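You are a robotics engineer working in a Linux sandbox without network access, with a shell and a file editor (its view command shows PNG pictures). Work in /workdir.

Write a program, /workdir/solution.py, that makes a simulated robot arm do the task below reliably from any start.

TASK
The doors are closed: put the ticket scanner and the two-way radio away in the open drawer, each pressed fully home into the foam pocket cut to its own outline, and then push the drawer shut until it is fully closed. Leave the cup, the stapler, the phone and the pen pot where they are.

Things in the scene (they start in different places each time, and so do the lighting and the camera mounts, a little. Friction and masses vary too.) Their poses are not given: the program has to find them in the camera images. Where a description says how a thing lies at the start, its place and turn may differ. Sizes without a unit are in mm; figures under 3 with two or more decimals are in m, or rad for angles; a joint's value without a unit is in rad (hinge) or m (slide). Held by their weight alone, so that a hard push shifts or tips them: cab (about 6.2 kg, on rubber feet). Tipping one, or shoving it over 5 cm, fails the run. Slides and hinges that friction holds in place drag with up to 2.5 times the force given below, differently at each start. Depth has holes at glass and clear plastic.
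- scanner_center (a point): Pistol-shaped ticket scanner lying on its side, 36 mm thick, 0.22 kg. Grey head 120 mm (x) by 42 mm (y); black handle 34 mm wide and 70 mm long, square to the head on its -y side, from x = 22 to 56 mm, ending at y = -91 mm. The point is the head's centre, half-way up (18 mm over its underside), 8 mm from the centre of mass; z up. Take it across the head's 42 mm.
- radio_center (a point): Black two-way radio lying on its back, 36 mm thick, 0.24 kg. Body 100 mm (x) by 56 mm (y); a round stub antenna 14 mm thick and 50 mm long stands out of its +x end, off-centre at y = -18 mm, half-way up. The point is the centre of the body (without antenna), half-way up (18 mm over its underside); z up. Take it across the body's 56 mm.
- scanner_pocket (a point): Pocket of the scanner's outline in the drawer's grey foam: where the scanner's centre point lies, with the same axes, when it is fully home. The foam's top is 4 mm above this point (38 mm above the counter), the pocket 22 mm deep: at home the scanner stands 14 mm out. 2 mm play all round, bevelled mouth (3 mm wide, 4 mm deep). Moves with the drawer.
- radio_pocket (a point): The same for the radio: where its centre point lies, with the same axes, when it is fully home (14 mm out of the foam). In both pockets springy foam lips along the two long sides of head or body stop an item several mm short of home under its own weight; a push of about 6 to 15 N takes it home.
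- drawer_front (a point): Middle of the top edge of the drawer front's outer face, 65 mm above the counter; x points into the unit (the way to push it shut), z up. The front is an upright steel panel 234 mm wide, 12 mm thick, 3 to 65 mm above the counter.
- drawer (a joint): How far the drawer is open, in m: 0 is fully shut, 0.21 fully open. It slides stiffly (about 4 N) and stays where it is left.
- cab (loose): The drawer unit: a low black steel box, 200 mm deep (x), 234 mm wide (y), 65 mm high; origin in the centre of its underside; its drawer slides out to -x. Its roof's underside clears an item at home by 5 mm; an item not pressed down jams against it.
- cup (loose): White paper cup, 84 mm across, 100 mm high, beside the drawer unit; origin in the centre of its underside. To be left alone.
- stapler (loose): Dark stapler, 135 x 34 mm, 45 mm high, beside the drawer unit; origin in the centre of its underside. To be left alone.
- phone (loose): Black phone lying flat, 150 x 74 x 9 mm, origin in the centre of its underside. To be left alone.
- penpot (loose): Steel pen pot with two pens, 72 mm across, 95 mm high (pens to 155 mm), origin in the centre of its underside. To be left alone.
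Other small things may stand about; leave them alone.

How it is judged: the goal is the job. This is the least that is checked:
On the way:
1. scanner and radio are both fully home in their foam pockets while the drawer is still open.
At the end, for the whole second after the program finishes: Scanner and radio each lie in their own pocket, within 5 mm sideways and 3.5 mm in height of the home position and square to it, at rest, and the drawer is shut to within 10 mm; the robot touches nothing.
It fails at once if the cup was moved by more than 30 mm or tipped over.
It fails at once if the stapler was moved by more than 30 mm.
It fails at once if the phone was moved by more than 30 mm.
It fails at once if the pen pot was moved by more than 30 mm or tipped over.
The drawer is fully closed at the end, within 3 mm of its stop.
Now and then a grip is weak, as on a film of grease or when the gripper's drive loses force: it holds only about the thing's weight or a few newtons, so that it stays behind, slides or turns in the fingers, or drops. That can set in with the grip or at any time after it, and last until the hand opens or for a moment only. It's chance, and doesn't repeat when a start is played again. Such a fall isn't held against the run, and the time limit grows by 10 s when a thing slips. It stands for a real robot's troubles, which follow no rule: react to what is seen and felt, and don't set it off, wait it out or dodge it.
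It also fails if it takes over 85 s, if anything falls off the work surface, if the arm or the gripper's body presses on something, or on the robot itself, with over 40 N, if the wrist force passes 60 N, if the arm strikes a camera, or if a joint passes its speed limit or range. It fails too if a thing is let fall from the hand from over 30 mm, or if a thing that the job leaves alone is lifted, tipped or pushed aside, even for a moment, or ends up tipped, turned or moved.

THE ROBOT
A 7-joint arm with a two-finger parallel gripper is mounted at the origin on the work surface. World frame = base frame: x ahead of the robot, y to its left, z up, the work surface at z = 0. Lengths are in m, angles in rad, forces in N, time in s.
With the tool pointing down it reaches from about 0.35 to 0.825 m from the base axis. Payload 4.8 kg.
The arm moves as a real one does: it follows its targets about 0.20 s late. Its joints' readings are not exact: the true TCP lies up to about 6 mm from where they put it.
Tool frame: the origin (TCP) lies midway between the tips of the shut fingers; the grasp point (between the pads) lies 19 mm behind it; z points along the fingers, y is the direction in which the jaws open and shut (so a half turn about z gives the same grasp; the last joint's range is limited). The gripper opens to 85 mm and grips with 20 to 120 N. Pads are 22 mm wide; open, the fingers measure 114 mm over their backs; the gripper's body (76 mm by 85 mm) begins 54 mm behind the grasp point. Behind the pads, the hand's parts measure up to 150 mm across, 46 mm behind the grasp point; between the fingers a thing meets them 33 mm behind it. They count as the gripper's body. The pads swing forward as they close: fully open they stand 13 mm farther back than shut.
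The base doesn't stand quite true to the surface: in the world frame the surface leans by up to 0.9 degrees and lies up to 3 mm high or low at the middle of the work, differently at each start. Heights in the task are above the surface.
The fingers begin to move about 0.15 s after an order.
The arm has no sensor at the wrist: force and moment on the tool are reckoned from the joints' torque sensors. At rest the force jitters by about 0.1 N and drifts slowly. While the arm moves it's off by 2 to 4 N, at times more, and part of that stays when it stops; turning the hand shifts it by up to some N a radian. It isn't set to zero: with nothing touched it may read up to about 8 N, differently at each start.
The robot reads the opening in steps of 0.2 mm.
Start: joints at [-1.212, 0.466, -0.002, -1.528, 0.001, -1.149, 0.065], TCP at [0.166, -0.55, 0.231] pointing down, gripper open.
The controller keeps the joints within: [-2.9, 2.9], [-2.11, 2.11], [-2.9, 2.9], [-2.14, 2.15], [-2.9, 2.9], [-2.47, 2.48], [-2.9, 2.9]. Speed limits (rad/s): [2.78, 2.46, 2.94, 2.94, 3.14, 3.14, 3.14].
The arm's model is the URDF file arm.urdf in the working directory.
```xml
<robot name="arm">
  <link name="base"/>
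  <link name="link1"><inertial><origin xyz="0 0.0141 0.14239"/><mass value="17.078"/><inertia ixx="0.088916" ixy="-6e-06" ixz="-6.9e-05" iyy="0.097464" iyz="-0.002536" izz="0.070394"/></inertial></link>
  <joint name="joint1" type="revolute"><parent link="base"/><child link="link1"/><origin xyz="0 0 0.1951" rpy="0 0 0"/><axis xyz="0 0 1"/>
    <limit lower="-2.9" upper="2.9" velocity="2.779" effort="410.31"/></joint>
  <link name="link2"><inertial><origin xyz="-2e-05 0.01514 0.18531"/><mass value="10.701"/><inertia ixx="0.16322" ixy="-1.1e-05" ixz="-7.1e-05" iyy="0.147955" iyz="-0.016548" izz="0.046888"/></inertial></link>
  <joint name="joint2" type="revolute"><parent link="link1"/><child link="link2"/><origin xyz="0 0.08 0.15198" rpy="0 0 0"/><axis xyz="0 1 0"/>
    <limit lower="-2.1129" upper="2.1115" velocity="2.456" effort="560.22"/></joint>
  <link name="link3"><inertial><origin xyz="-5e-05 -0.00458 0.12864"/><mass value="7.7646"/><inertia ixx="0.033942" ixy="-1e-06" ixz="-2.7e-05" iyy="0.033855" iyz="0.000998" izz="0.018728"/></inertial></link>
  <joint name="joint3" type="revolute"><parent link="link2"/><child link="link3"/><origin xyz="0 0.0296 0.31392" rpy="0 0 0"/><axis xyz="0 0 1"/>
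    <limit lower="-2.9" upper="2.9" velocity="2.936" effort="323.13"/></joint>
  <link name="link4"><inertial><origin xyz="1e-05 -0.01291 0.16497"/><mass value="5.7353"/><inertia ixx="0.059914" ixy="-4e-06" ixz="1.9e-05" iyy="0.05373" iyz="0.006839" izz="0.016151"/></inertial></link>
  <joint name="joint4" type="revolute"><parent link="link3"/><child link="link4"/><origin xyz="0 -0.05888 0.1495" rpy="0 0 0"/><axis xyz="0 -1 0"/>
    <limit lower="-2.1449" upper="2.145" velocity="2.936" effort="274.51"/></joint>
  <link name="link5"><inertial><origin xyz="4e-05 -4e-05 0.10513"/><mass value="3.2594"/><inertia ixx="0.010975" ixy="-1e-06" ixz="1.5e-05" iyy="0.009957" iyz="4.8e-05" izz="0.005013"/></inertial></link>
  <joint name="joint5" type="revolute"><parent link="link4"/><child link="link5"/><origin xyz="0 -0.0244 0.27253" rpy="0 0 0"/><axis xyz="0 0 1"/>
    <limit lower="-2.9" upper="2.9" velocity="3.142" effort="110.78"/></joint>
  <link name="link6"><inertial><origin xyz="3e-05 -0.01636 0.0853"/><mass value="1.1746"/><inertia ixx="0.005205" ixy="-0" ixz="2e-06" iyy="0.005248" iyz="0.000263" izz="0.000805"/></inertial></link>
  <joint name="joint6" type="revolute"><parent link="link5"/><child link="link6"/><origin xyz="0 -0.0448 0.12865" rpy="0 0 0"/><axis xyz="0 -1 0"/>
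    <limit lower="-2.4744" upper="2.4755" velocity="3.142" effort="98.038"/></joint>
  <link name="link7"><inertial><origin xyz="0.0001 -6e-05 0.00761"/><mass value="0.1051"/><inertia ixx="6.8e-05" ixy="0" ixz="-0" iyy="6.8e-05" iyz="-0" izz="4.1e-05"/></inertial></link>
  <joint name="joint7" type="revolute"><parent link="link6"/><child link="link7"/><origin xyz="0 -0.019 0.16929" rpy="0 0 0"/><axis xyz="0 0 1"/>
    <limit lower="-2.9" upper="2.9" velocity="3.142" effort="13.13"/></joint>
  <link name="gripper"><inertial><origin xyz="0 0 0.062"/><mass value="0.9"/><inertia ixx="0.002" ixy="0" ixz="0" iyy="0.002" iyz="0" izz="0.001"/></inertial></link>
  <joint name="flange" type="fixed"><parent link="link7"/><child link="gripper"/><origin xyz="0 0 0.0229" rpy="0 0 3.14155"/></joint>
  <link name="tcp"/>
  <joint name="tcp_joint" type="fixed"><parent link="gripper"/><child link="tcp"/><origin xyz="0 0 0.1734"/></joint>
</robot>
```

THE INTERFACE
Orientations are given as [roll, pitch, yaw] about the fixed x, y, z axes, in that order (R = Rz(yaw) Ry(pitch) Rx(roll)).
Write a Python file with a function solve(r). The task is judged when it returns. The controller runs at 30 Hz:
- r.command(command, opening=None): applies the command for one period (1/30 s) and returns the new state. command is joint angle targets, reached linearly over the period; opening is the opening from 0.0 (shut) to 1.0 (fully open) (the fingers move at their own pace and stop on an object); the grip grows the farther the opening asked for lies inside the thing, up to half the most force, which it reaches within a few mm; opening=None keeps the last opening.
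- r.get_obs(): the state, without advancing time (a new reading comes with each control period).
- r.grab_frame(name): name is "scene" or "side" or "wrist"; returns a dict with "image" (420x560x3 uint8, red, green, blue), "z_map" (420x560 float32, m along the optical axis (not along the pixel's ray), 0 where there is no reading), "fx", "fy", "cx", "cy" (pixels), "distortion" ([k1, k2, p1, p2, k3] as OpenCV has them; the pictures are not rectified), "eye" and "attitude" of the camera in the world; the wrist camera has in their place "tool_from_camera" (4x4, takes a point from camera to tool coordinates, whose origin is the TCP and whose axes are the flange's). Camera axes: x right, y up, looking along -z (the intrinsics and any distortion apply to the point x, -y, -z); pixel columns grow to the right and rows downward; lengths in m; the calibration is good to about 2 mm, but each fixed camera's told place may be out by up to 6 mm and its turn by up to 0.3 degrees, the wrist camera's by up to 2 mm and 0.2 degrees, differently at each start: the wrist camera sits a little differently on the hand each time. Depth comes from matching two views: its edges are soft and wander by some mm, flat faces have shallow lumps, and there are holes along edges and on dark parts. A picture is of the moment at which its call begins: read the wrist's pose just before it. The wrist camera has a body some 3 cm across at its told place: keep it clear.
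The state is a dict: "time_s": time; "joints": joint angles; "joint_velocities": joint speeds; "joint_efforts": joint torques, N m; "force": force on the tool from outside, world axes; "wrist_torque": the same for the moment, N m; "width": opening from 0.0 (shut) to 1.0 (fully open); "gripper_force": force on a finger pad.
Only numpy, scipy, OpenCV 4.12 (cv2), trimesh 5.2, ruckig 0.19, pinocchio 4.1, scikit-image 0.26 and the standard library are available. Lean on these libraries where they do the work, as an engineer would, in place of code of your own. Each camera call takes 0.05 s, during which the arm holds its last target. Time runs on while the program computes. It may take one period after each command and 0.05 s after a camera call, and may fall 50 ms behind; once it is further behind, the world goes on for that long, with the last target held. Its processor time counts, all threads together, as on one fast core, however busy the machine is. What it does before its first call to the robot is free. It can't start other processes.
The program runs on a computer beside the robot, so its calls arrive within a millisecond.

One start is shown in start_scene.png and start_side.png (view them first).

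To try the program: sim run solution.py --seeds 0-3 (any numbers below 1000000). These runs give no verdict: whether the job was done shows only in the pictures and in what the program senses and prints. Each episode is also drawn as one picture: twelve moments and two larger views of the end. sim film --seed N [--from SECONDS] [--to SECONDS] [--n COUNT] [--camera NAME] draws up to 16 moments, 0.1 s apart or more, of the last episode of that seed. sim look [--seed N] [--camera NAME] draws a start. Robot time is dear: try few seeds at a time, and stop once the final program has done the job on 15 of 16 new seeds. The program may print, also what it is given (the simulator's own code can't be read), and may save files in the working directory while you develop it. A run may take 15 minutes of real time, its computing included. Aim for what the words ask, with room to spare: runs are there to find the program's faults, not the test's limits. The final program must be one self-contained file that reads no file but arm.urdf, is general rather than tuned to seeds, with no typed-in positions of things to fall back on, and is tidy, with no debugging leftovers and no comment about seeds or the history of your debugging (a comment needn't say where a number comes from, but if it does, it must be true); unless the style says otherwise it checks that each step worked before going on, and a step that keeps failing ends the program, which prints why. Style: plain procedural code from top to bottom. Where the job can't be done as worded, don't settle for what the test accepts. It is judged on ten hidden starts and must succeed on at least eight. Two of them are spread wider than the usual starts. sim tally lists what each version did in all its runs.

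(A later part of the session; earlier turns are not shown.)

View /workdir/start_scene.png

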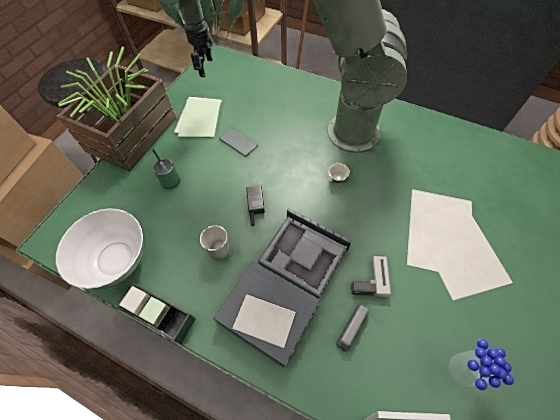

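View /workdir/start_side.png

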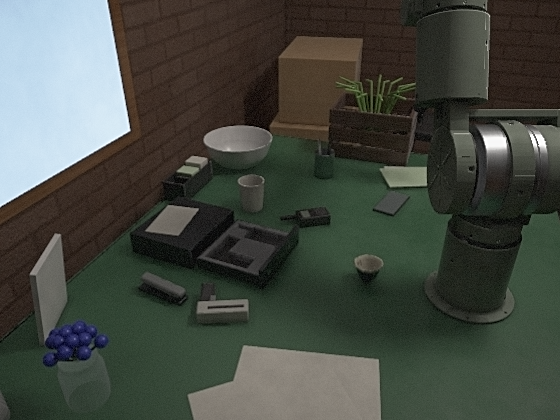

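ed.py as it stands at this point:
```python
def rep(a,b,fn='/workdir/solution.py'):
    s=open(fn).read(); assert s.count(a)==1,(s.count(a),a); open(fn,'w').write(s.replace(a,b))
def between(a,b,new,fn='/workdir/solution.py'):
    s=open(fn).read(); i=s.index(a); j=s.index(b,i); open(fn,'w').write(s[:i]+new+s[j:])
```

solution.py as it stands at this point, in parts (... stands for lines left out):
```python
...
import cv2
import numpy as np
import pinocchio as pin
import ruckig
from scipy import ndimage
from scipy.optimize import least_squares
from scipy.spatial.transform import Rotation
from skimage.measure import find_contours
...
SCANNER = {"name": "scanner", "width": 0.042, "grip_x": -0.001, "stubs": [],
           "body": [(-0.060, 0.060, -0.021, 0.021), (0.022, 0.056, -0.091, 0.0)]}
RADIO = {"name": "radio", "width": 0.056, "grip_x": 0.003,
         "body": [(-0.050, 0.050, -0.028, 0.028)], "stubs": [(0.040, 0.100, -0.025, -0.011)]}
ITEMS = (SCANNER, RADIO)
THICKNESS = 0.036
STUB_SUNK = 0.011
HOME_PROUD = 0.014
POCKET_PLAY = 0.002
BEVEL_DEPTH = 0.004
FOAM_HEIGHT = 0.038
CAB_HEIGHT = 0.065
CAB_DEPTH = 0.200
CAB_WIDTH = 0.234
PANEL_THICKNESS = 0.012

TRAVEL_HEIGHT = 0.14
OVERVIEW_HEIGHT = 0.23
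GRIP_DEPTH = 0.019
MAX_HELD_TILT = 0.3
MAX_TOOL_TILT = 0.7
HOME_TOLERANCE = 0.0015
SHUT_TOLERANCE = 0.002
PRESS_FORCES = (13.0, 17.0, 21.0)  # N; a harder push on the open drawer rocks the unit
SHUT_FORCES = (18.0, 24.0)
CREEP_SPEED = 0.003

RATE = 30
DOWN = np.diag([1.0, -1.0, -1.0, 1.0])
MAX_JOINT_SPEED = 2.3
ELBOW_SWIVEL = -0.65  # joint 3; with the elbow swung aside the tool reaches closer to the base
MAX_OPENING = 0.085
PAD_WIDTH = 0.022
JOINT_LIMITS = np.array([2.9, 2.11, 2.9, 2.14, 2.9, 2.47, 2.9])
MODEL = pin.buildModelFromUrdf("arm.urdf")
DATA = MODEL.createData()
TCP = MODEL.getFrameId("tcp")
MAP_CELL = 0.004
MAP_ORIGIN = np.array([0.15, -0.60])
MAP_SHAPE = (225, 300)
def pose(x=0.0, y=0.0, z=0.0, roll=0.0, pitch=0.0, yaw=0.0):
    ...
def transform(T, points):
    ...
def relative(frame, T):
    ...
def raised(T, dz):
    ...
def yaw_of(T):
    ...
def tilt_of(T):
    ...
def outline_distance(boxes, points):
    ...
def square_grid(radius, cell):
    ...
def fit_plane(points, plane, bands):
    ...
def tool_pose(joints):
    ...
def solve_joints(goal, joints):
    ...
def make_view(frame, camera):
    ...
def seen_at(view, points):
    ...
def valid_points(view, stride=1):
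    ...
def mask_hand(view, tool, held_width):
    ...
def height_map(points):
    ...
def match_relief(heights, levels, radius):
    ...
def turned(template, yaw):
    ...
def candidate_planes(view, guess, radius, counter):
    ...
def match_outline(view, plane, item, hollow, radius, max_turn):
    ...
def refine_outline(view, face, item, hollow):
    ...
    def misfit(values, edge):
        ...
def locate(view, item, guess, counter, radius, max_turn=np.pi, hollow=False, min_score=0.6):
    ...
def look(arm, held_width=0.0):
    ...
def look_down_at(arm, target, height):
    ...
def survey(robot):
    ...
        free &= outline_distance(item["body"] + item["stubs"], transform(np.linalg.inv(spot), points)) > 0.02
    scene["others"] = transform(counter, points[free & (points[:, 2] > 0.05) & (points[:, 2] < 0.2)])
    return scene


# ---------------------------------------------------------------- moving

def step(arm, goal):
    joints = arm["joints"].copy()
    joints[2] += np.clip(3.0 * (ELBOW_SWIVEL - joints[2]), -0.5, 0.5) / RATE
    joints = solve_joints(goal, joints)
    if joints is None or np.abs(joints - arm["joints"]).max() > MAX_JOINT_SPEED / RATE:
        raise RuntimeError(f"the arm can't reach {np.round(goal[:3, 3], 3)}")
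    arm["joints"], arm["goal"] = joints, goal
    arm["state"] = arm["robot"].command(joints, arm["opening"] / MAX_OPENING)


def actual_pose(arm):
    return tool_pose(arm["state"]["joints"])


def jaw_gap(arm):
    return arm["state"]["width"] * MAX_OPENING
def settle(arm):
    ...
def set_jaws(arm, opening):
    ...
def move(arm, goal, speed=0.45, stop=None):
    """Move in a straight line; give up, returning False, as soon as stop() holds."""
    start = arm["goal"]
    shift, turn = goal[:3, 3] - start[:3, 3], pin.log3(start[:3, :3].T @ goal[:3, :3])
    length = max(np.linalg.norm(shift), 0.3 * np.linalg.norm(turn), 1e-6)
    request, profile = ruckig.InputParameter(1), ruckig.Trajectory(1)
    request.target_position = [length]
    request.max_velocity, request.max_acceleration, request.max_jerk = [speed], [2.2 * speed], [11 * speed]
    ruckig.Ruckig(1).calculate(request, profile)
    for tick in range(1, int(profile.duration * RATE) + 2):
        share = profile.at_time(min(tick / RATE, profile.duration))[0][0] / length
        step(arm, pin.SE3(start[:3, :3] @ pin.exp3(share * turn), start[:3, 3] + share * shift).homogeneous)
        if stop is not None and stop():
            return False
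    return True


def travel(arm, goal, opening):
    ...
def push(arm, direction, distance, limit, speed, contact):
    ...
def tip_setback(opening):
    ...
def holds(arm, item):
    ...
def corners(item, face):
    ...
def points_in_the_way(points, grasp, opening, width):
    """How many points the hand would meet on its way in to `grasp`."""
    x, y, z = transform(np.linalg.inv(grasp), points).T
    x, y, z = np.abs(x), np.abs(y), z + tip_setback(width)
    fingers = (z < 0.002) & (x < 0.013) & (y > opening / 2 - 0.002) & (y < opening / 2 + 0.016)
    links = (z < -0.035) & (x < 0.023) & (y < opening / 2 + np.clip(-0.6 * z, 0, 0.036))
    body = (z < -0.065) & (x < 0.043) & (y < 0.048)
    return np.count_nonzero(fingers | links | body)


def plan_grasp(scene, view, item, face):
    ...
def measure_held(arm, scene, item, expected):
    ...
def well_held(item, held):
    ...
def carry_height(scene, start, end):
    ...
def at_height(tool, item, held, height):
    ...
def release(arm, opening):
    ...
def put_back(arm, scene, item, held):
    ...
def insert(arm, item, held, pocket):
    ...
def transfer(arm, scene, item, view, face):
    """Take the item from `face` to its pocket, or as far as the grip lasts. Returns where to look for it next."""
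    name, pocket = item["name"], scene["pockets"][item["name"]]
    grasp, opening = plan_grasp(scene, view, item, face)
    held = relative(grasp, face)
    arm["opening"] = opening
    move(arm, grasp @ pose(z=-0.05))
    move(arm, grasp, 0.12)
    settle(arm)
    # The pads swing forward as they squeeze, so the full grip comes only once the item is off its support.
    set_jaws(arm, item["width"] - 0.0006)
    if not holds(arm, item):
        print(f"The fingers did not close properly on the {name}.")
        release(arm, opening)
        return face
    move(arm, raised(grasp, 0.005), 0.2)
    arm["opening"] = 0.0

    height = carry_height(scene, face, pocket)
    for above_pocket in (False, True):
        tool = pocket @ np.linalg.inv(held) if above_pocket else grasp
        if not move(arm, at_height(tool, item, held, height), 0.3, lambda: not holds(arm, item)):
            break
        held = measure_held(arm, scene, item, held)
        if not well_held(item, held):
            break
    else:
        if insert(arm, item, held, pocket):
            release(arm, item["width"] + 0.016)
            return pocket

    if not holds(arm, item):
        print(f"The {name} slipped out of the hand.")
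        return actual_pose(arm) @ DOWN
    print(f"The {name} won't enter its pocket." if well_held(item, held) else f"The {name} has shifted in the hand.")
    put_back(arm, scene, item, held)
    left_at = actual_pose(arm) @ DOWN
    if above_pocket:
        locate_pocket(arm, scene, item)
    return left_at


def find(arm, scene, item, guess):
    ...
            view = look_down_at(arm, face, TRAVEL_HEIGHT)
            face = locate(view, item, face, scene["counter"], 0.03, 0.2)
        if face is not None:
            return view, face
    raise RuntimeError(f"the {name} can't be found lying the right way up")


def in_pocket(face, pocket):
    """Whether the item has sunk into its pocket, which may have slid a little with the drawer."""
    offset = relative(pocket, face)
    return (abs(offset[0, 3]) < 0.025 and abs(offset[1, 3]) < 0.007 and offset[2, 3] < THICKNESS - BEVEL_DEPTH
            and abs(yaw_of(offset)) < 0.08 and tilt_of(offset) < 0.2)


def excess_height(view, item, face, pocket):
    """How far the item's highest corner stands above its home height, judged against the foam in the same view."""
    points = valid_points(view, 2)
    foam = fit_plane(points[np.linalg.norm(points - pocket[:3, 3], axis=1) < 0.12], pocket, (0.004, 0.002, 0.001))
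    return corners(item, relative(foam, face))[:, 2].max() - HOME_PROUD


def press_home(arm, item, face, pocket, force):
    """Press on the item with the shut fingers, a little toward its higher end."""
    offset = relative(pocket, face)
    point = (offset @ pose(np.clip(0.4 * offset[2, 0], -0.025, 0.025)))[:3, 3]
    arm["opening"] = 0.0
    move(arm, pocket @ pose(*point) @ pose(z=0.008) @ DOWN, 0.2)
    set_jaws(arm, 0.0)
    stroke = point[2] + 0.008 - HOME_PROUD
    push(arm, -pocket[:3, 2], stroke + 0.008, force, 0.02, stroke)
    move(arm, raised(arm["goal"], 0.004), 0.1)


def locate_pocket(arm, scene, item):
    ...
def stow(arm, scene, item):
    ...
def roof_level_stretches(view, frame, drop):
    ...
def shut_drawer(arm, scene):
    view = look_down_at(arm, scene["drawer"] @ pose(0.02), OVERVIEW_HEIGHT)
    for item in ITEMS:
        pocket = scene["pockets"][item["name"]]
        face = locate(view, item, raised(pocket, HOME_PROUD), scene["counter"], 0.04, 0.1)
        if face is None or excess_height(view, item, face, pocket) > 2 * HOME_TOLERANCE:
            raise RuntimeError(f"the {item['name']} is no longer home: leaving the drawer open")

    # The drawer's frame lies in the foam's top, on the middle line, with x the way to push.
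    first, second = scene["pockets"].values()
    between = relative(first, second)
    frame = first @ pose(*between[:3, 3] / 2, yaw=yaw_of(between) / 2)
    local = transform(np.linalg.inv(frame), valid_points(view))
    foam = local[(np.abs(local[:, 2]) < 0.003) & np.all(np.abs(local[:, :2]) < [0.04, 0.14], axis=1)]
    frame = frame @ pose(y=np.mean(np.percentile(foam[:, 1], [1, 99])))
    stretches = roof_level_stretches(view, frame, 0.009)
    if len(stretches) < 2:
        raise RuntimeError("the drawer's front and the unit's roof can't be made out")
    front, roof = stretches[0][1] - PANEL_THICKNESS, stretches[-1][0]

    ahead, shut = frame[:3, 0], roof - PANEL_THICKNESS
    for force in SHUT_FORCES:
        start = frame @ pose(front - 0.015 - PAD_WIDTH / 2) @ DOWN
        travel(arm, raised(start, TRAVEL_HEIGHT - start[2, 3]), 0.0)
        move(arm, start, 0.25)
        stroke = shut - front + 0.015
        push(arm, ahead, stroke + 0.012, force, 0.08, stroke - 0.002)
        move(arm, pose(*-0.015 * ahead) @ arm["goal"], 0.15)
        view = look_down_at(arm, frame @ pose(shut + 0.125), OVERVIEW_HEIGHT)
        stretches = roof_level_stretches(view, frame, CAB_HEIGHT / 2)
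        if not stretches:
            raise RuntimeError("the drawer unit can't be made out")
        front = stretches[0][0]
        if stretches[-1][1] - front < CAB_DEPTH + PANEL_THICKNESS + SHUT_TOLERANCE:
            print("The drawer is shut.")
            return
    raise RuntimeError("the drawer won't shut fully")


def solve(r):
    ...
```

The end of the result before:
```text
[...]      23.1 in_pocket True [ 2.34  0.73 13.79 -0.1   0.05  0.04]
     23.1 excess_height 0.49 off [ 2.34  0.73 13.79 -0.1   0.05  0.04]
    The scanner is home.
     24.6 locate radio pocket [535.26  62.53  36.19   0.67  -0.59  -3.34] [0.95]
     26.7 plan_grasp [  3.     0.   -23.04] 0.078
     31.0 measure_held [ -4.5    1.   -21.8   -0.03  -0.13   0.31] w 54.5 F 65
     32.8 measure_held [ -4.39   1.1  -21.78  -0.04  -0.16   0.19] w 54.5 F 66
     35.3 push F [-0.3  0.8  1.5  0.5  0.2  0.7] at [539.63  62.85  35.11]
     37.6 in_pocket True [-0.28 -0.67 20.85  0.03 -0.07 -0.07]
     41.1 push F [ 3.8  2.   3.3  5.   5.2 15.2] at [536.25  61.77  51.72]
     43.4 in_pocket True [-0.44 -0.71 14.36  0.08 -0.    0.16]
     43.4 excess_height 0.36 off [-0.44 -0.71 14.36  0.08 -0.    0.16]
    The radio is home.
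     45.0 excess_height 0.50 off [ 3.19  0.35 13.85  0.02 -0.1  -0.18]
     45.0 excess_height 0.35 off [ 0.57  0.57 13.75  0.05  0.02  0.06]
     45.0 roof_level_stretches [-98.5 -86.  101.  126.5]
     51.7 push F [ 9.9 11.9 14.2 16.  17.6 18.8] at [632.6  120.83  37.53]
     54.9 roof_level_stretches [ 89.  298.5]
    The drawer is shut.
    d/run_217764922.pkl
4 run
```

```bash
cd /workdir; python - <<'E'
from ed import *
rep("SHUT_TOLERANCE = 0.002\n","SHUT_TOLERANCE = 0.002\nEDGE_LOSS = 0.003  # soft depth edges make the unit look this much shorter\n")
rep("if stretches[-1][1] - front < CAB","if stretches[-1][1] - front + EDGE_LOSS < CAB")
E
cat > inj.py <<'E'
exec(open('dbg.py').read())
import random,json
CFG=json.load(open('inj.json'));S={'cur':None,'done':set()}
_tr=transfer
def transfer(arm,scene,item,view,face):
    n=item['name']
    if n not in S['done'] and n in CFG['items']:
        S['done'].add(n);f=random.uniform(*CFG['f']);mode=random.choice(CFG['modes'])
        S['cur']=dict(arm=arm,item=item,a=face[:2,3],b=scene['pockets'][n][:2,3],f=f,mode=mode,k=0,z=face[2,3]);print('INJECT',n,mode,round(f,2))
    try: return _tr(arm,scene,item,view,face)
    finally: S['cur']=None
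def INJECT(op):
    c=S['cur']
    if not c or op>0: return op
    p=actual_pose(c['arm'])[:3,3];d=c['b']-c['a']
    if c['k'] or ((p[:2]-c['a'])@d/(d@d)>c['f'] and p[2]>c['z']):
        c['k']+=1;w=c['item']['width']
        if c['mode']=='drop': return (w+.002)/.085 if c['k']<10 else 0.
        if c['mode']=='blip': return (w+CFG.get('dw',0))/.085 if c['k']<CFG.get('n',4) else 0.
    return op
E
echo '{"items":["scanner","radio"],"f":[0.2,0.8],"modes":["drop"]}' > inj.json
sim run inj.py --seeds 6-9 | grep -v -E "match_relief|carry_height|push F|excess|roof"
```

```text
seed 6: ran (35.13 s, 2.64 s of it while the program computed)
  peaks (forces smoothed over 0.04 s; joint_speed as a share of its limit): {'wrist_N': 16.23, 'joint_speed': 0.6}
  printed:
      4.7 locate scanner pocket [582.11  36.49  41.01  -0.     0.12  -1.55] [0.97]
      6.7 locate scanner  [ 449.8  -294.07   39.91   -0.29    0.41   16.82] [0.97]
    INJECT scanner drop 0.55
      6.7 plan_grasp [ -1.    -0.   -20.81] 0.064
     10.8 locate scanner  [ 449.78 -295.22  119.08   -0.37    0.55   17.2 ] [0.63]
     10.8 measure_held [  0.47   1.31 -19.46  -0.07  -0.28  -0.41] w 40.3 F 64
    The scanner slipped out of the hand.
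     14.6 locate scanner  [547.95 -27.51  77.22  -0.18   0.21   4.67] [0.91]
     15.8 locate scanner  [547.19 -28.96  77.46  -0.07   0.11   4.64] [0.96]
     15.8 plan_grasp [ -1.    -0.   -20.81] 0.064
     19.7 locate scanner  [546.02 -30.62 114.69  -0.07   2.83   4.8 ] [0.65]
     19.7 measure_held [  0.25   1.08 -16.02   0.01  -2.71  -0.23] w 40.1 F 67
     21.3 locate scanner  [581.94  35.53 119.23  -0.07   0.15  -1.61] [0.64]
     21.3 measure_held [  0.37   1.11 -15.99   0.    -2.7   -0.21] w 40.1 F 67
     26.4 locate scanner  [584.89  37.7   59.15   0.4    3.53  -1.64] [0.48, 0.98]
     26.4 in_pocket True [ 2.71  1.29 18.14  0.4   3.42 -0.09]
     31.8 locate scanner  [585.06  37.94  55.28  -0.06   0.13  -1.51] [0.48, 0.98]
     31.8 in_pocket True [ 2.89  1.54 14.27 -0.06  0.02  0.04]
    The scanner is home.
     33.1 locate radio pocket [539.03 -92.15  41.09  -0.04   0.08  -1.74] [0.96]
    Stopped: the arm can't reach [0.52 0.11 0.14].
    d/run_217825604.pkl
seed 7: ran (63.62 s, 3.88 s of it while the program computed)
  peaks (forces smoothed over 0.04 s; joint_speed as a share of its limit): {'wrist_N': 20.1, 'joint_speed': 0.51}
  printed:
      4.9 locate scanner pocket [579.12 155.69  43.82   0.67  -0.86  -3.82] [0.99]
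      6.9 locate scanner  [ 438.55 -163.57   37.3    -0.22   -0.69   26.7 ] [0.97]
    INJECT scanner drop 0.61
      6.9 plan_grasp [ -1.     0.   -20.81] 0.064
     11.1 locate scanner  [ 438.22 -164.03  116.69   -0.34   -0.58   26.96] [0.63]
     11.1 measure_held [  0.12   0.13 -18.96  -0.09  -0.27  -0.3 ] w 40.3 F 64
    The scanner slipped out of the hand.
     14.2 locate scanner  [564.69 112.89  78.78   0.48  -0.85  -0.28] [0.95]
     15.7 locate scanner  [563.84 111.72  78.94   0.54  -0.93   0.26] [0.96]
     15.7 in_pocket False [-11.78 -44.47  35.81  -0.06  -0.02   4.08]
     15.7 plan_grasp [ -1.    -0.   -20.81] 0.064
     19.6 locate scanner  [563.15 111.73 117.07   0.42  -0.76   0.05] [0.62]
     19.6 measure_held [  0.81   0.03 -19.67  -0.15  -0.13   0.2 ] w 40.5 F 64
     21.1 locate scanner  [578.75 155.5  117.41   0.58  -0.8   -3.73] [0.62]
     21.1 measure_held [  0.78   0.02 -19.64  -0.18  -0.12   0.12] w 40.5 F 64
     27.0 locate scanner  [582.34 156.66  63.9    0.71   5.41  -3.67] [0.45, 0.98]
     27.0 in_pocket True [ 3.45  1.42 20.02  0.04  6.27  0.07]
     32.3 locate scanner  [582.37 156.81  57.64   0.54  -0.77  -3.95] [0.45, 0.97]
     32.3 in_pocket True [ 3.38  1.5  13.75 -0.13  0.09 -0.14]
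    The scanner is home.
     34.0 locate radio pocket [530.68  29.27  41.79   0.61  -0.85  -4.33] [0.94]
     36.1 locate radio  [501.25 336.55  43.32   1.28  -0.33 -29.18] [0.95]
    INJECT radio drop 0.67
     36.1 plan_grasp [  3.     0.   -23.04] 0.078
     40.4 locate radio  [501.59 336.03 116.85   1.26  -0.45 -29.61] [0.54]
     40.4 measure_held [ -2.6   -0.07 -21.26  -0.06   0.14   0.37] w 54.3 F 67
     42.8 locate radio  [531.03  23.4   59.37   9.47  -1.04  -3.77] [0.63]
     42.8 measure_held None w 0.0 F 0
    The radio slipped out of the hand.
     44.0 locate radio  [531.04  23.8   59.85   9.6   -1.12  -3.45] [0.24, 0.98]
     44.0 in_pocket True [ 1.04 -5.24 18.11  9.   -0.26  0.88]
     50.3 locate radio  [531.17  27.94  55.93   0.59  -0.99  -3.66] [0.25, 0.96]
     50.3 in_pocket True [ 0.8  -1.14 14.14 -0.01 -0.14  0.66]
    The radio is home.
     51.9 locate scanner  [582.13 155.5   58.4    0.49  -0.85  -4.03] [0.41, 0.96]
     51.9 locate radio  [532.33  29.4   56.28   0.74  -0.76  -3.94] [0.18, 0.98]
    The drawer is shut.
    d/run_217847440.pkl
seed 8: ran (49.04 s, 3.69 s of it while the program computed)
  peaks (forces smoothed over 0.04 s; joint_speed as a share of its limit): {'wrist_N': 21.23, 'joint_speed': 0.57}
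  printed:
      4.7 locate scanner pocket [570.32  22.48  35.94  -0.41  -0.21   5.23] [0.94]
      6.5 locate scanner  [447.41 197.04  35.25  -0.    -0.22 -35.33] [0.98]
    INJECT scanner drop 0.74
      6.5 plan_grasp [ -1.    -0.   -20.81] 0.064
     10.7 locate scanner  [447.84 196.94 114.74  -0.04  -0.21 -35.6 ] [0.62]
     10.7 measure_held [  1.4   -0.04 -20.03  -0.21   0.02   0.21] w 40.5 F 63
     12.6 locate scanner  [569.36  28.15  54.59  -9.83   1.39   5.69] [0.73]
     12.6 measure_held None w 0.3 F 0
    The scanner slipped out of the hand.
     13.8 locate scanner  [569.59  28.02  54.78  -9.82   1.21   5.57] [0.45, 0.99]
     13.8 in_pocket True [-0.15  5.45 18.88 -9.4   1.41  0.35]
     18.7 locate scanner  [570.26  23.57  50.61  -0.55  -0.18   5.4 ] [0.47, 0.99]
     18.7 in_pocket True [ 0.1   0.99 14.68 -0.13  0.02  0.16]
    The scanner is home.
     20.0 locate radio pocket [ 542.9  -111.28   36.74   -0.43   -0.19    5.07] [0.94]
     22.1 locate radio  [ 496.61 -315.68   35.4    -0.45   -0.3   -26.89] [0.95]
    INJECT radio drop 0.59
     22.1 plan_grasp [  3.    -0.   -23.04] 0.078
     26.5 locate radio  [ 495.22 -315.22  114.66   -0.56   -0.37  -26.86] [0.54]
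     26.5 measure_held [ -4.3   -0.02 -21.8   -0.14   0.    -0.08] w 54.3 F 66
     28.4 locate radio  [ 540.14 -108.45   54.36   -8.6    -0.1     5.84] [0.59]
     28.4 measure_held None w 0.0 F 0
    The radio slipped out of the hand.
     29.7 locate radio  [ 540.53 -108.23   54.47   -8.82   -0.22    5.57] [0.22, 0.97]
     29.7 in_pocket True [-2.04  3.11 17.76 -8.39 -0.04  0.49]
     35.1 locate radio  [ 541.1  -112.63   50.96   -0.32   -0.2     5.85] [0.24, 0.97]
     35.1 in_pocket True [-1.87 -1.29 14.22  0.12 -0.02  0.78]
    The radio is home.
     36.8 locate scanner  [571.17  22.41  50.03  -0.53  -0.24   5.44] [0.42, 0.97]
     36.8 locate radio  [ 542.93 -111.32   50.74   -0.55   -0.16    5.51] [0.15, 0.98]
    The drawer is shut.
    d/run_217837181.pkl
seed 9: ran (15.79 s, 2.39 s of it while the program computed)
  peaks (forces smoothed over 0.04 s; joint_speed as a share of its limit): {'wrist_N': 8.52, 'joint_speed': 0.45}
  printed:
      4.4 locate scanner pocket [529.97 -80.46  35.77  -0.68   0.06   5.46] [0.96]
      6.3 locate scanner  [ 447.55 -411.76   36.79   -1.05   -0.43  -43.96] [0.97]
    INJECT scanner drop 0.73
      6.3 plan_grasp [ -1.     0.   -20.81] 0.064
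     10.5 locate scanner  [ 445.84 -411.57  115.51   -0.95   -0.36  -43.9 ] [0.61]
     10.5 measure_held [ -0.3    1.42 -19.86  -0.    -0.15  -0.09] w 40.5 F 63
     12.9 locate scanner  [528.56 -67.19  55.51 -32.35   0.24   5.78] [0.44, 0.42, 0.08, 0.21]
     12.9 measure_held None w 0.0 F 0
    The scanner slipped out of the hand.
     14.2 locate scanner  [528.42 -67.57  55.77 -32.34   0.28   6.09] [0.42, 0.88]
     14.2 in_pocket False [ -0.33  12.74  20.15 -31.66   0.22   0.63]
    Stopped: no room for the fingers beside the scanner.
    d/run_217809914.pkl
seed 6 drawn, picture: /workdir/pics/film_15_6.png
seed 7 drawn, picture: /workdir/pics/film_15_7.png
seed 8 drawn, picture: /workdir/pics/film_15_8.png
seed 9 drawn, picture: /workdir/pics/film_15_9.png
4 run
```

```bash
cd /workdir; cat > t5.py <<'E'
exec(open('solution.py').read())
import pickle,sys
np.set_printoptions(precision=2,suppress=True,linewidth=170)
L=pickle.load(open('d/run_217825604.pkl','rb'))
class R:
    def grab_frame(s,n): return L['fr'][0][2]
sc=survey(R());print({k:(v[:3,3],np.degrees(yaw_of(v))) for k,v in sc['spots'].items()},L['st'][-1][1])
L1=pickle.load(open('d/run_217809914.pkl','rb'))
cv2.imwrite('m.png',np.hstack([L['fr'][0][2]['image'],L1['fr'][0][2]['image'],L1['fr'][-1][2]['image']])[...,::-1])
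E
python t5.py
```

View /workdir/m.png

View /workdir/pics/film_15_9.png

```text
{'scanner': (array([ 0.45, -0.29,  0.04]), np.float64(15.00065124192504)), 'radio': (array([0.49, 0.23, 0.04]), np.float64(-55.002443602081414))} [ 0.65  0.76 -0.65 -1.55  0.51 -1.01  0.31]
```

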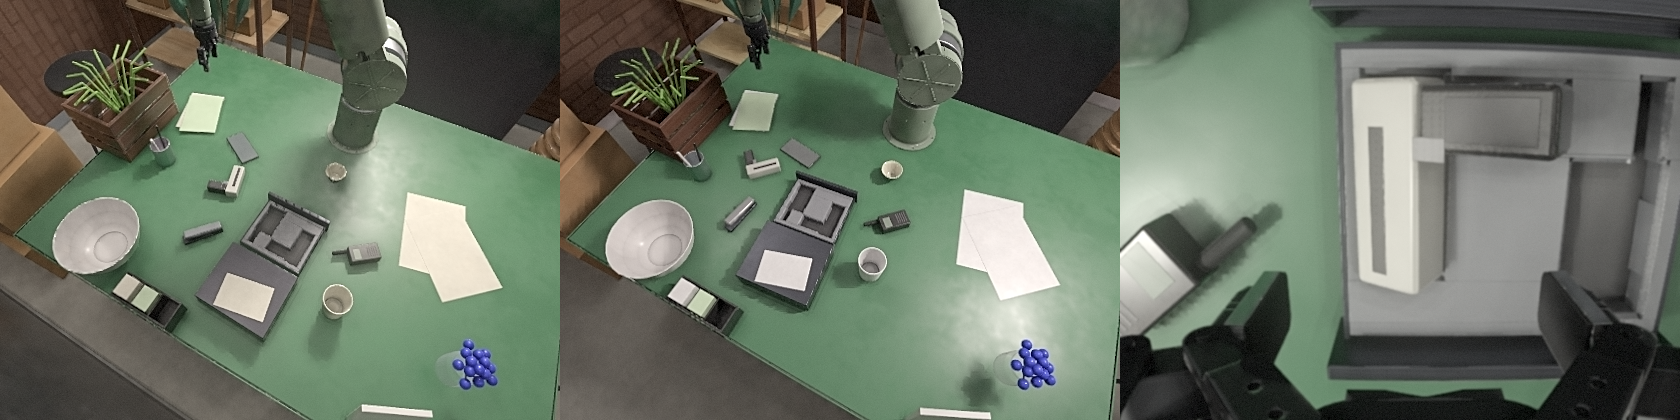

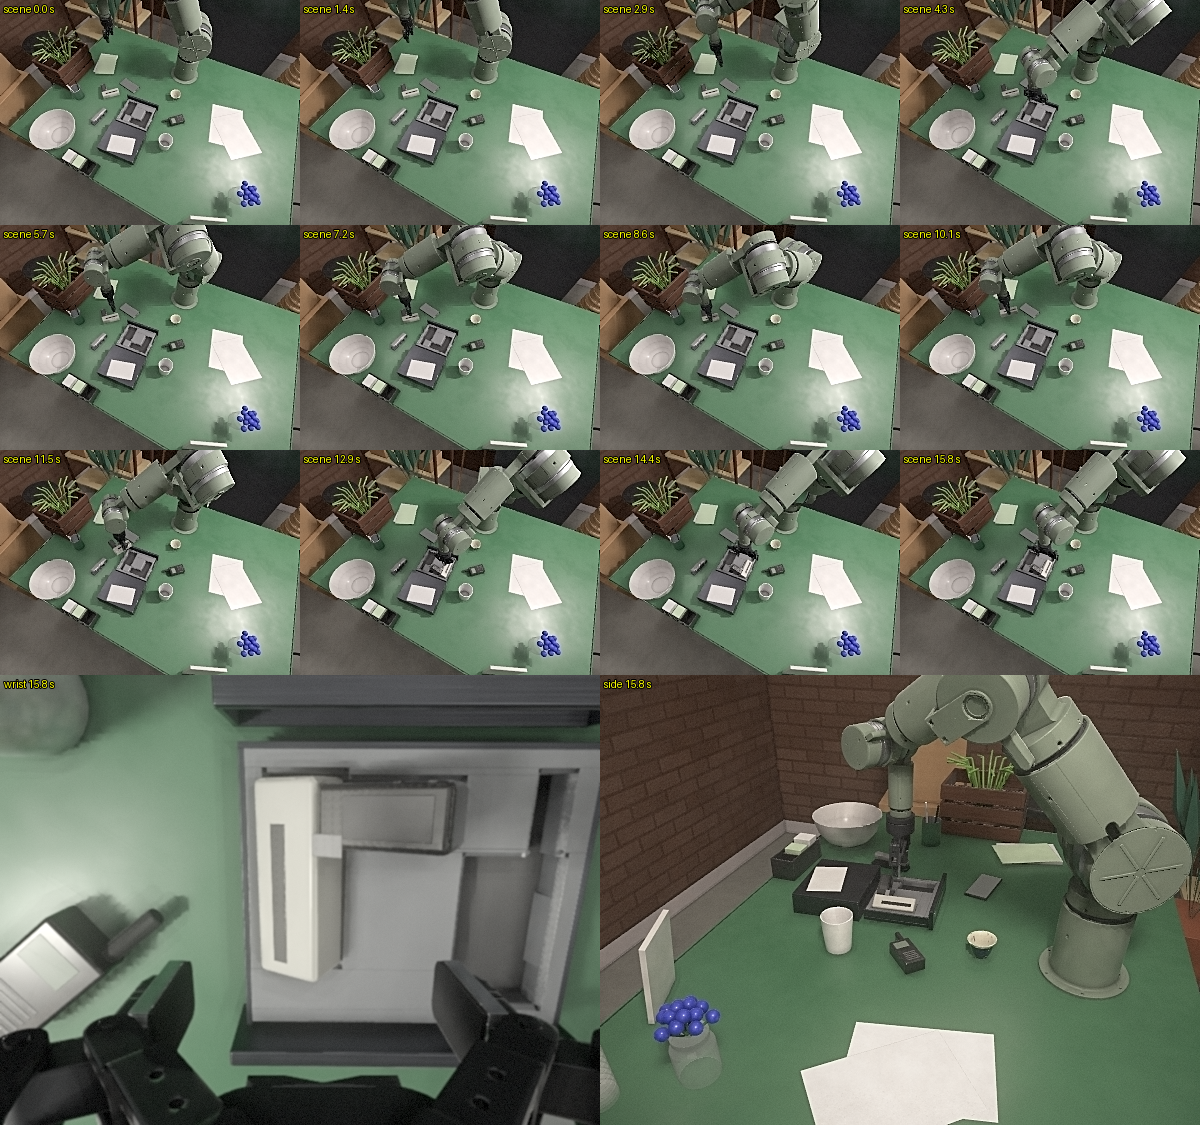

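```bash
cd /workdir; python - <<'E'
from ed import *
between('def step(arm','def actual_pose','''def joints_for(goal, joints):
    joints = solve_joints(goal, joints)
    if joints is None:
        raise RuntimeError(f"the arm can't reach {np.round(goal[:3, 3], 3)} with the hand turned as needed")
    return joints


def step(arm, goal):
    joints = arm["joints"].copy()
    joints[2] += np.clip(3.0 * (ELBOW_SWIVEL - joints[2]), -0.5, 0.5) / RATE
    joints = joints_for(goal, joints)
    if np.abs(joints - arm["joints"]).max() > MAX_JOINT_SPEED / RATE:
        raise RuntimeError("a joint would have to turn too fast")
    arm["joints"], arm["goal"] = joints, goal
    arm["state"] = arm["robot"].command(joints, arm["opening"] / MAX_OPENING)


''')
rep('''    length = max(np.linalg.norm(shift), 0.3 * np.linalg.norm(turn), 1e-6)
''','''    sweep = np.abs(joints_for(goal, arm["joints"]) - arm["joints"]).max()
    length = max(np.linalg.norm(shift), 0.3 * sweep, 1e-6)
''')
between('def in_pocket','def excess','''def in_pocket(item, face, pocket):
    """Whether the item has sunk into its pocket, maybe aslant. The pocket may have slid a little with the drawer."""
    underside = relative(pocket, face) @ pose(z=-THICKNESS)
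    return (abs(underside[0, 3]) < 0.025 and abs(underside[1, 3]) < 0.008 and underside[2, 3] < -BEVEL_DEPTH
            and abs(yaw_of(underside)) < 0.08 and abs(underside[2, 0]) < 0.2)


''')
rep("def in_pocket(item, face, pocket)","def in_pocket(face, pocket)")
between('def press_home','    arm["opening"] = 0.0','''def press_home(arm, item, face, pocket, force):
    """Press with the shut fingers: near the item's middle, or on its high side if it lies rolled in the pocket."""
    offset = relative(pocket, face)
    spots = np.array([(np.clip(0.4 * offset[2, 0], -0.025, 0.025), 0.0, 0.0)])
    if abs(offset[2, 1]) > 0.2:
        spots = np.array([((x0 + x1) / 2, y, 0.0) for x0, x1, y0, y1 in item["body"] for y in (y0 + 0.012, y1 - 0.012)])
    point = max(transform(offset, spots), key=lambda spot: spot[2])
''')
between('    arm["opening"] = 0.0\n    move(arm, pocket @ pose(*point)','    push(arm, -pocket','''    point[2] += 0.008 + 0.012 * np.tan(tilt_of(offset))
    arm["opening"] = 0.0
    move(arm, pocket @ pose(*point) @ DOWN, 0.2)
    set_jaws(arm, 0.0)
    stroke = point[2] - HOME_PROUD
''')
rep("PRESS_FORCES = (13.0, 17.0, 21.0)","PRESS_FORCES = (13.0, 16.0, 19.0, 22.0)")
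rep('''    x, y, z = np.abs(x), np.abs(y), z + tip_setback(width)
''','''    camera = (np.abs(x - 0.066) < 0.022) & (np.abs(y) < 0.022) & (z < -0.12)
    x, y, z = np.abs(x), np.abs(y), z + tip_setback(width)
''')
rep("fingers | links | body)","fingers | links | body | camera)")
E
echo '{"items":["scanner","radio"],"f":[0.02,0.4],"modes":["drop"]}' > inj.json
cat > show2.sh <<'E'
grep -v -E "match_relief|carry_height|push F|excess|roof|pocket \[|drawn|printed|plan_grasp \[ -1.   .0.   -20.81\] 0.064|plan_grasp \[  3.   .0.   -23.04\] 0.078"
E
sim run inj.py --seeds 10-15 | sh show2.sh
```

```text
seed 10: ran (21.67 s, 3.93 s of it while the program computed)
  peaks (forces smoothed over 0.04 s; joint_speed as a share of its limit): {'wrist_N': 2.73, 'joint_speed': 0.46}
      6.3 locate scanner  [457.12 173.2   36.98   0.26   0.21 -13.03] [0.97]
    INJECT scanner drop 0.27
      6.3 plan_grasp [ -1.    -0.   -20.81] 0.064
     10.5 locate scanner  [457.54 173.72 114.23   0.22   0.08 -13.28] [0.62]
     10.5 measure_held [  0.99  -0.56 -20.18  -0.2    0.05   0.19] w 40.6 F 62
    The scanner slipped out of the hand.
     13.8 locate scanner  None [0.55, 0.47, 0.22, 0.54, 0.41]
     15.5 locate scanner  None [0.54, 0.48, 0.44, 0.47, 0.22]
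     17.4 locate scanner  None [0.52, 0.43, 0.48, 0.46, 0.22]
     19.8 locate scanner  None [0.44, 0.37, 0.24, 0.26, 0.35]
    Stopped: the scanner can't be found lying the right way up.
    d/run_217937155.pkl
seed 11: ran (22.35 s, 4.05 s of it while the program computed)
  peaks (forces smoothed over 0.04 s; joint_speed as a share of its limit): {'wrist_N': 9.6, 'joint_speed': 0.47}
      6.3 locate scanner  [519.98 193.48  31.15  -1.16  -0.43  38.39] [0.97]
    INJECT scanner drop 0.2
      6.3 plan_grasp [ -1.     0.   -20.81] 0.064
     10.5 locate scanner  [519.61 191.3  133.12  -1.31  -0.29  38.56] [0.62]
     10.5 measure_held [ -0.48   1.41 -19.34  -0.19  -0.22  -0.22] w 40.8 F 52
    The scanner slipped out of the hand.
     13.8 locate scanner  None [0.53, 0.48, 0.23, 0.47, 0.41]
     15.9 locate scanner  None [0.53, 0.46, 0.48, 0.21, 0.31]
     17.9 locate scanner  None [0.5, 0.48, 0.49, 0.52, 0.22]
     20.5 locate scanner  None [0.52, 0.23, 0.21, 0.31, 0.38]
    Stopped: the scanner can't be found lying the right way up.
    d/run_217938478.pkl
seed 12: ran (47.63 s, 3.57 s of it while the program computed)
  peaks (forces smoothed over 0.04 s; joint_speed as a share of its limit): {'wrist_N': 17.96, 'joint_speed': 0.49}
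      6.9 locate scanner  [ 457.88 -227.96   39.28   -1.26   -0.2    35.59] [0.98]
    INJECT scanner drop 0.31
      6.9 plan_grasp [ -1.     0.   -20.81] 0.064
     11.2 locate scanner  [ 458.8  -228.27  111.11   -1.26    1.72   35.69] [0.64]
     11.2 measure_held [  1.25   0.65 -16.92   0.06  -2.05  -0.17] w 40.1 F 68
    The scanner slipped out of the hand.
     14.6 locate scanner  [524.35 -61.23  76.56  -1.02  -0.76  15.32] [0.52, 0.32, 0.78, 0.39, 0.38]
     16.3 locate scanner  [523.68 -63.42  76.7   -1.02  -0.75  15.13] [0.96]
     16.3 plan_grasp [ -1.    -0.   -20.81] 0.064
     20.3 locate scanner  [523.09 -64.16 113.9   -0.98  -0.75  15.22] [0.62]
     20.3 measure_held [  0.3    0.66 -19.93   0.03  -0.    -0.1 ] w 40.5 F 64
     22.1 locate scanner  [581.26  97.42 114.51  -0.47  -1.12  -5.09] [0.62]
     22.1 measure_held [  0.34   0.7  -19.91   0.02   0.01  -0.06] w 40.5 F 64
     27.4 locate scanner  [584.47  99.31  60.14  -0.2    4.8   -4.99] [0.44, 0.98]
     27.4 in_pocket True [ 3.15  1.26 19.87  0.18  5.97  0.12]
     33.0 locate scanner  [584.29  99.37  54.13  -0.51  -1.09  -5.04] [0.44, 0.98]
     33.0 in_pocket True [ 2.84  1.35 13.87 -0.13  0.08  0.04]
    The scanner is home.
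     36.7 locate radio  [472.42 299.26  35.66   0.63  -1.01 -45.77] [0.95]
    INJECT radio drop 0.15
     36.7 plan_grasp [  3.     0.   -23.04] 0.078
     41.1 locate radio  [472.15 298.03 113.47   0.84  -1.19 -45.42] [0.54]
     41.1 measure_held [ -2.58   0.66 -21.52   0.21   0.18  -0.41] w 54.3 F 68
    The radio slipped out of the hand.
     44.6 locate radio  [493.59 193.95  36.6    0.13  -1.19  -1.46] [0.82]
     46.2 locate radio  [493.56 196.49  36.68  -0.38  -1.24  -1.89] [0.94]
    Stopped: no room for the fingers beside the radio.
    d/run_217960139.pkl
seed 13: ran (20.86 s, 4.03 s of it while the program computed)
  peaks (forces smoothed over 0.04 s; joint_speed as a share of its limit): {'wrist_N': 9.87, 'joint_speed': 0.48}
      6.2 locate scanner  [504.49 215.74  35.98  -0.1   -0.28  38.57] [0.98]
    INJECT scanner drop 0.36
      6.2 plan_grasp [ -1.     0.   -20.81] 0.064
     10.5 locate scanner  [504.09 213.38 132.89  -0.18  -0.16  38.77] [0.61]
     10.5 measure_held [ -0.48   1.66 -20.44  -0.12  -0.19  -0.25] w 40.5 F 62
    The scanner slipped out of the hand.
     13.1 locate scanner  None [0.49, 0.46, 0.19, 0.45, 0.35]
     15.2 locate scanner  None [0.53, 0.47, 0.48, 0.54, 0.22]
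     17.1 locate scanner  None [0.51, 0.48, 0.48, 0.39, 0.22]
     19.0 locate scanner  None [0.51, 0.22, 0.27, 0.32, 0.34]
    Stopped: the scanner can't be found lying the right way up.
    d/run_217936702.pkl
seed 14: ran (19.25 s, 2.7 s of it while the program computed)
  peaks (forces smoothed over 0.04 s; joint_speed as a share of its limit): {'wrist_N': 10.8, 'joint_speed': 0.49}
      6.7 locate scanner  [ 495.97 -234.84   36.6    -0.83   -0.72    3.14] [0.97]
    INJECT scanner drop 0.19
      6.7 plan_grasp [ -1.     0.   -20.81] 0.064
     10.8 locate scanner  [ 493.91 -235.66  115.14   -0.89   -0.62    3.25] [0.62]
     10.8 measure_held [ -1.29   1.08 -19.55  -0.1   -0.24  -0.13] w 40.5 F 63
    The scanner slipped out of the hand.
     14.3 locate scanner  None [0.53, 0.29, 0.27, 0.28, 0.18]
     16.0 locate scanner  [ 541.03 -125.93   36.64   -0.38   -0.99   -0.23] [0.95]
     17.8 locate scanner  [ 539.56 -129.2    36.2    -0.65   -0.88   -0.92] [0.96]
    Stopped: no room for the fingers beside the scanner.
    d/run_217953604.pkl
seed 15: ran (75.93 s, 4.34 s of it while the program computed)
  peaks (forces smoothed over 0.04 s; joint_speed as a share of its limit): {'wrist_N': 18.94, 'joint_speed': 0.49}
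      6.5 locate scanner  [480.84 262.2   36.66   0.86  -0.39 -11.69] [0.97]
    INJECT scanner drop 0.07
      6.5 plan_grasp [ -1.     0.   -20.81] 0.064
     11.1 locate scanner  [481.02 262.86 106.98   0.69  -0.28 -11.87] [0.63]
     11.1 measure_held [  1.22  -1.1  -20.43  -0.17  -0.09   0.15] w 40.5 F 63
    The scanner slipped out of the hand.
     14.4 locate scanner  [537.09 179.29  41.86 -25.49  -0.27 -10.48] [0.47, 0.94]
     16.4 locate scanner  [536.41 180.2   41.81 -25.29  -0.31 -10.4 ] [0.97]
     16.4 plan_grasp [ -1.    -0.   -20.81] 0.064
     20.6 locate scanner  [535.38 180.44 136.71 -25.45  -0.16 -10.31] [0.63]
     20.6 measure_held [  0.09  -1.21 -18.77  -0.25  -0.09  -0.19] w 40.5 F 64
     22.3 locate scanner  [581.82  54.86 133.5    0.59  -0.49  -7.4 ] [0.63]
     22.3 measure_held [  0.06  -1.17 -18.78  -0.18  -0.09  -0.25] w 40.5 F 64
     27.8 locate scanner  [584.66  54.89  56.51   0.94   5.38  -7.04] [0.47, 0.99]
     27.8 in_pocket True [ 3.27  0.68 19.97  0.32  5.85  0.43]
     32.9 locate scanner  [583.77  55.13  50.53   0.56  -0.42  -7.1 ] [0.47, 0.99]
     32.9 in_pocket True [ 2.31  0.73 14.01 -0.06  0.06  0.43]
    The scanner is home.
     36.5 locate radio  [ 458.28 -248.37   30.97    0.53   -0.4    -2.21] [0.94]
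    INJECT radio drop 0.38
     36.5 plan_grasp [  3.     0.   -23.04] 0.078
     40.7 locate radio  [ 456.8  -247.    106.51    0.47   -0.41   -1.82] [0.53]
     40.7 measure_held [ -4.29  -1.13 -22.09  -0.09  -0.1   -0.44] w 54.3 F 67
    The radio slipped out of the hand.
     43.8 locate radio  [ 505.83 -104.23   70.64    0.57   -0.58   -1.73] [0.31, 0.93]
     45.6 locate radio  [ 505.03 -104.66   70.77    0.42   -0.58   -1.81] [0.95]
     45.6 in_pocket False [-14.82 -37.13  36.6   -0.15  -0.01   5.98]
     45.6 plan_grasp [  3.     0.   -23.04] 0.078
     49.6 locate radio  [ 504.9  -103.67  106.28    0.6    -0.88   -1.64] [0.54]
     49.6 measure_held [ -2.95  -1.05 -22.39   0.18   0.31  -0.19] w 54.5 F 60
     50.8 locate radio  [524.83 -69.89 106.52   0.5   -0.44  -7.52] [0.54]
     50.8 measure_held [ -2.78  -1.03 -22.39   0.07   0.29  -0.44] w 54.5 F 60
     55.5 locate radio  [524.71 -70.27  55.79   0.    -0.19  -7.27] [0.23, 0.97]
     55.5 in_pocket True [-0.11 -0.56 21.09 -0.63  0.32  0.52]
     62.1 locate radio  [524.82 -70.41  49.1    0.46  -0.53  -7.41] [0.24, 0.98]
     62.1 in_pocket True [-0.05 -0.76 14.41 -0.17 -0.03  0.38]
    The radio is home.
     63.7 locate scanner  [585.01  54.88  50.35   0.37  -0.42  -7.49] [0.46, 0.97]
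     63.7 locate radio  [526.21 -69.18  48.29   0.63  -0.52  -8.14] [0.17, 0.99]
    The drawer is shut.
    d/run_218003424.pkl
6 run
```

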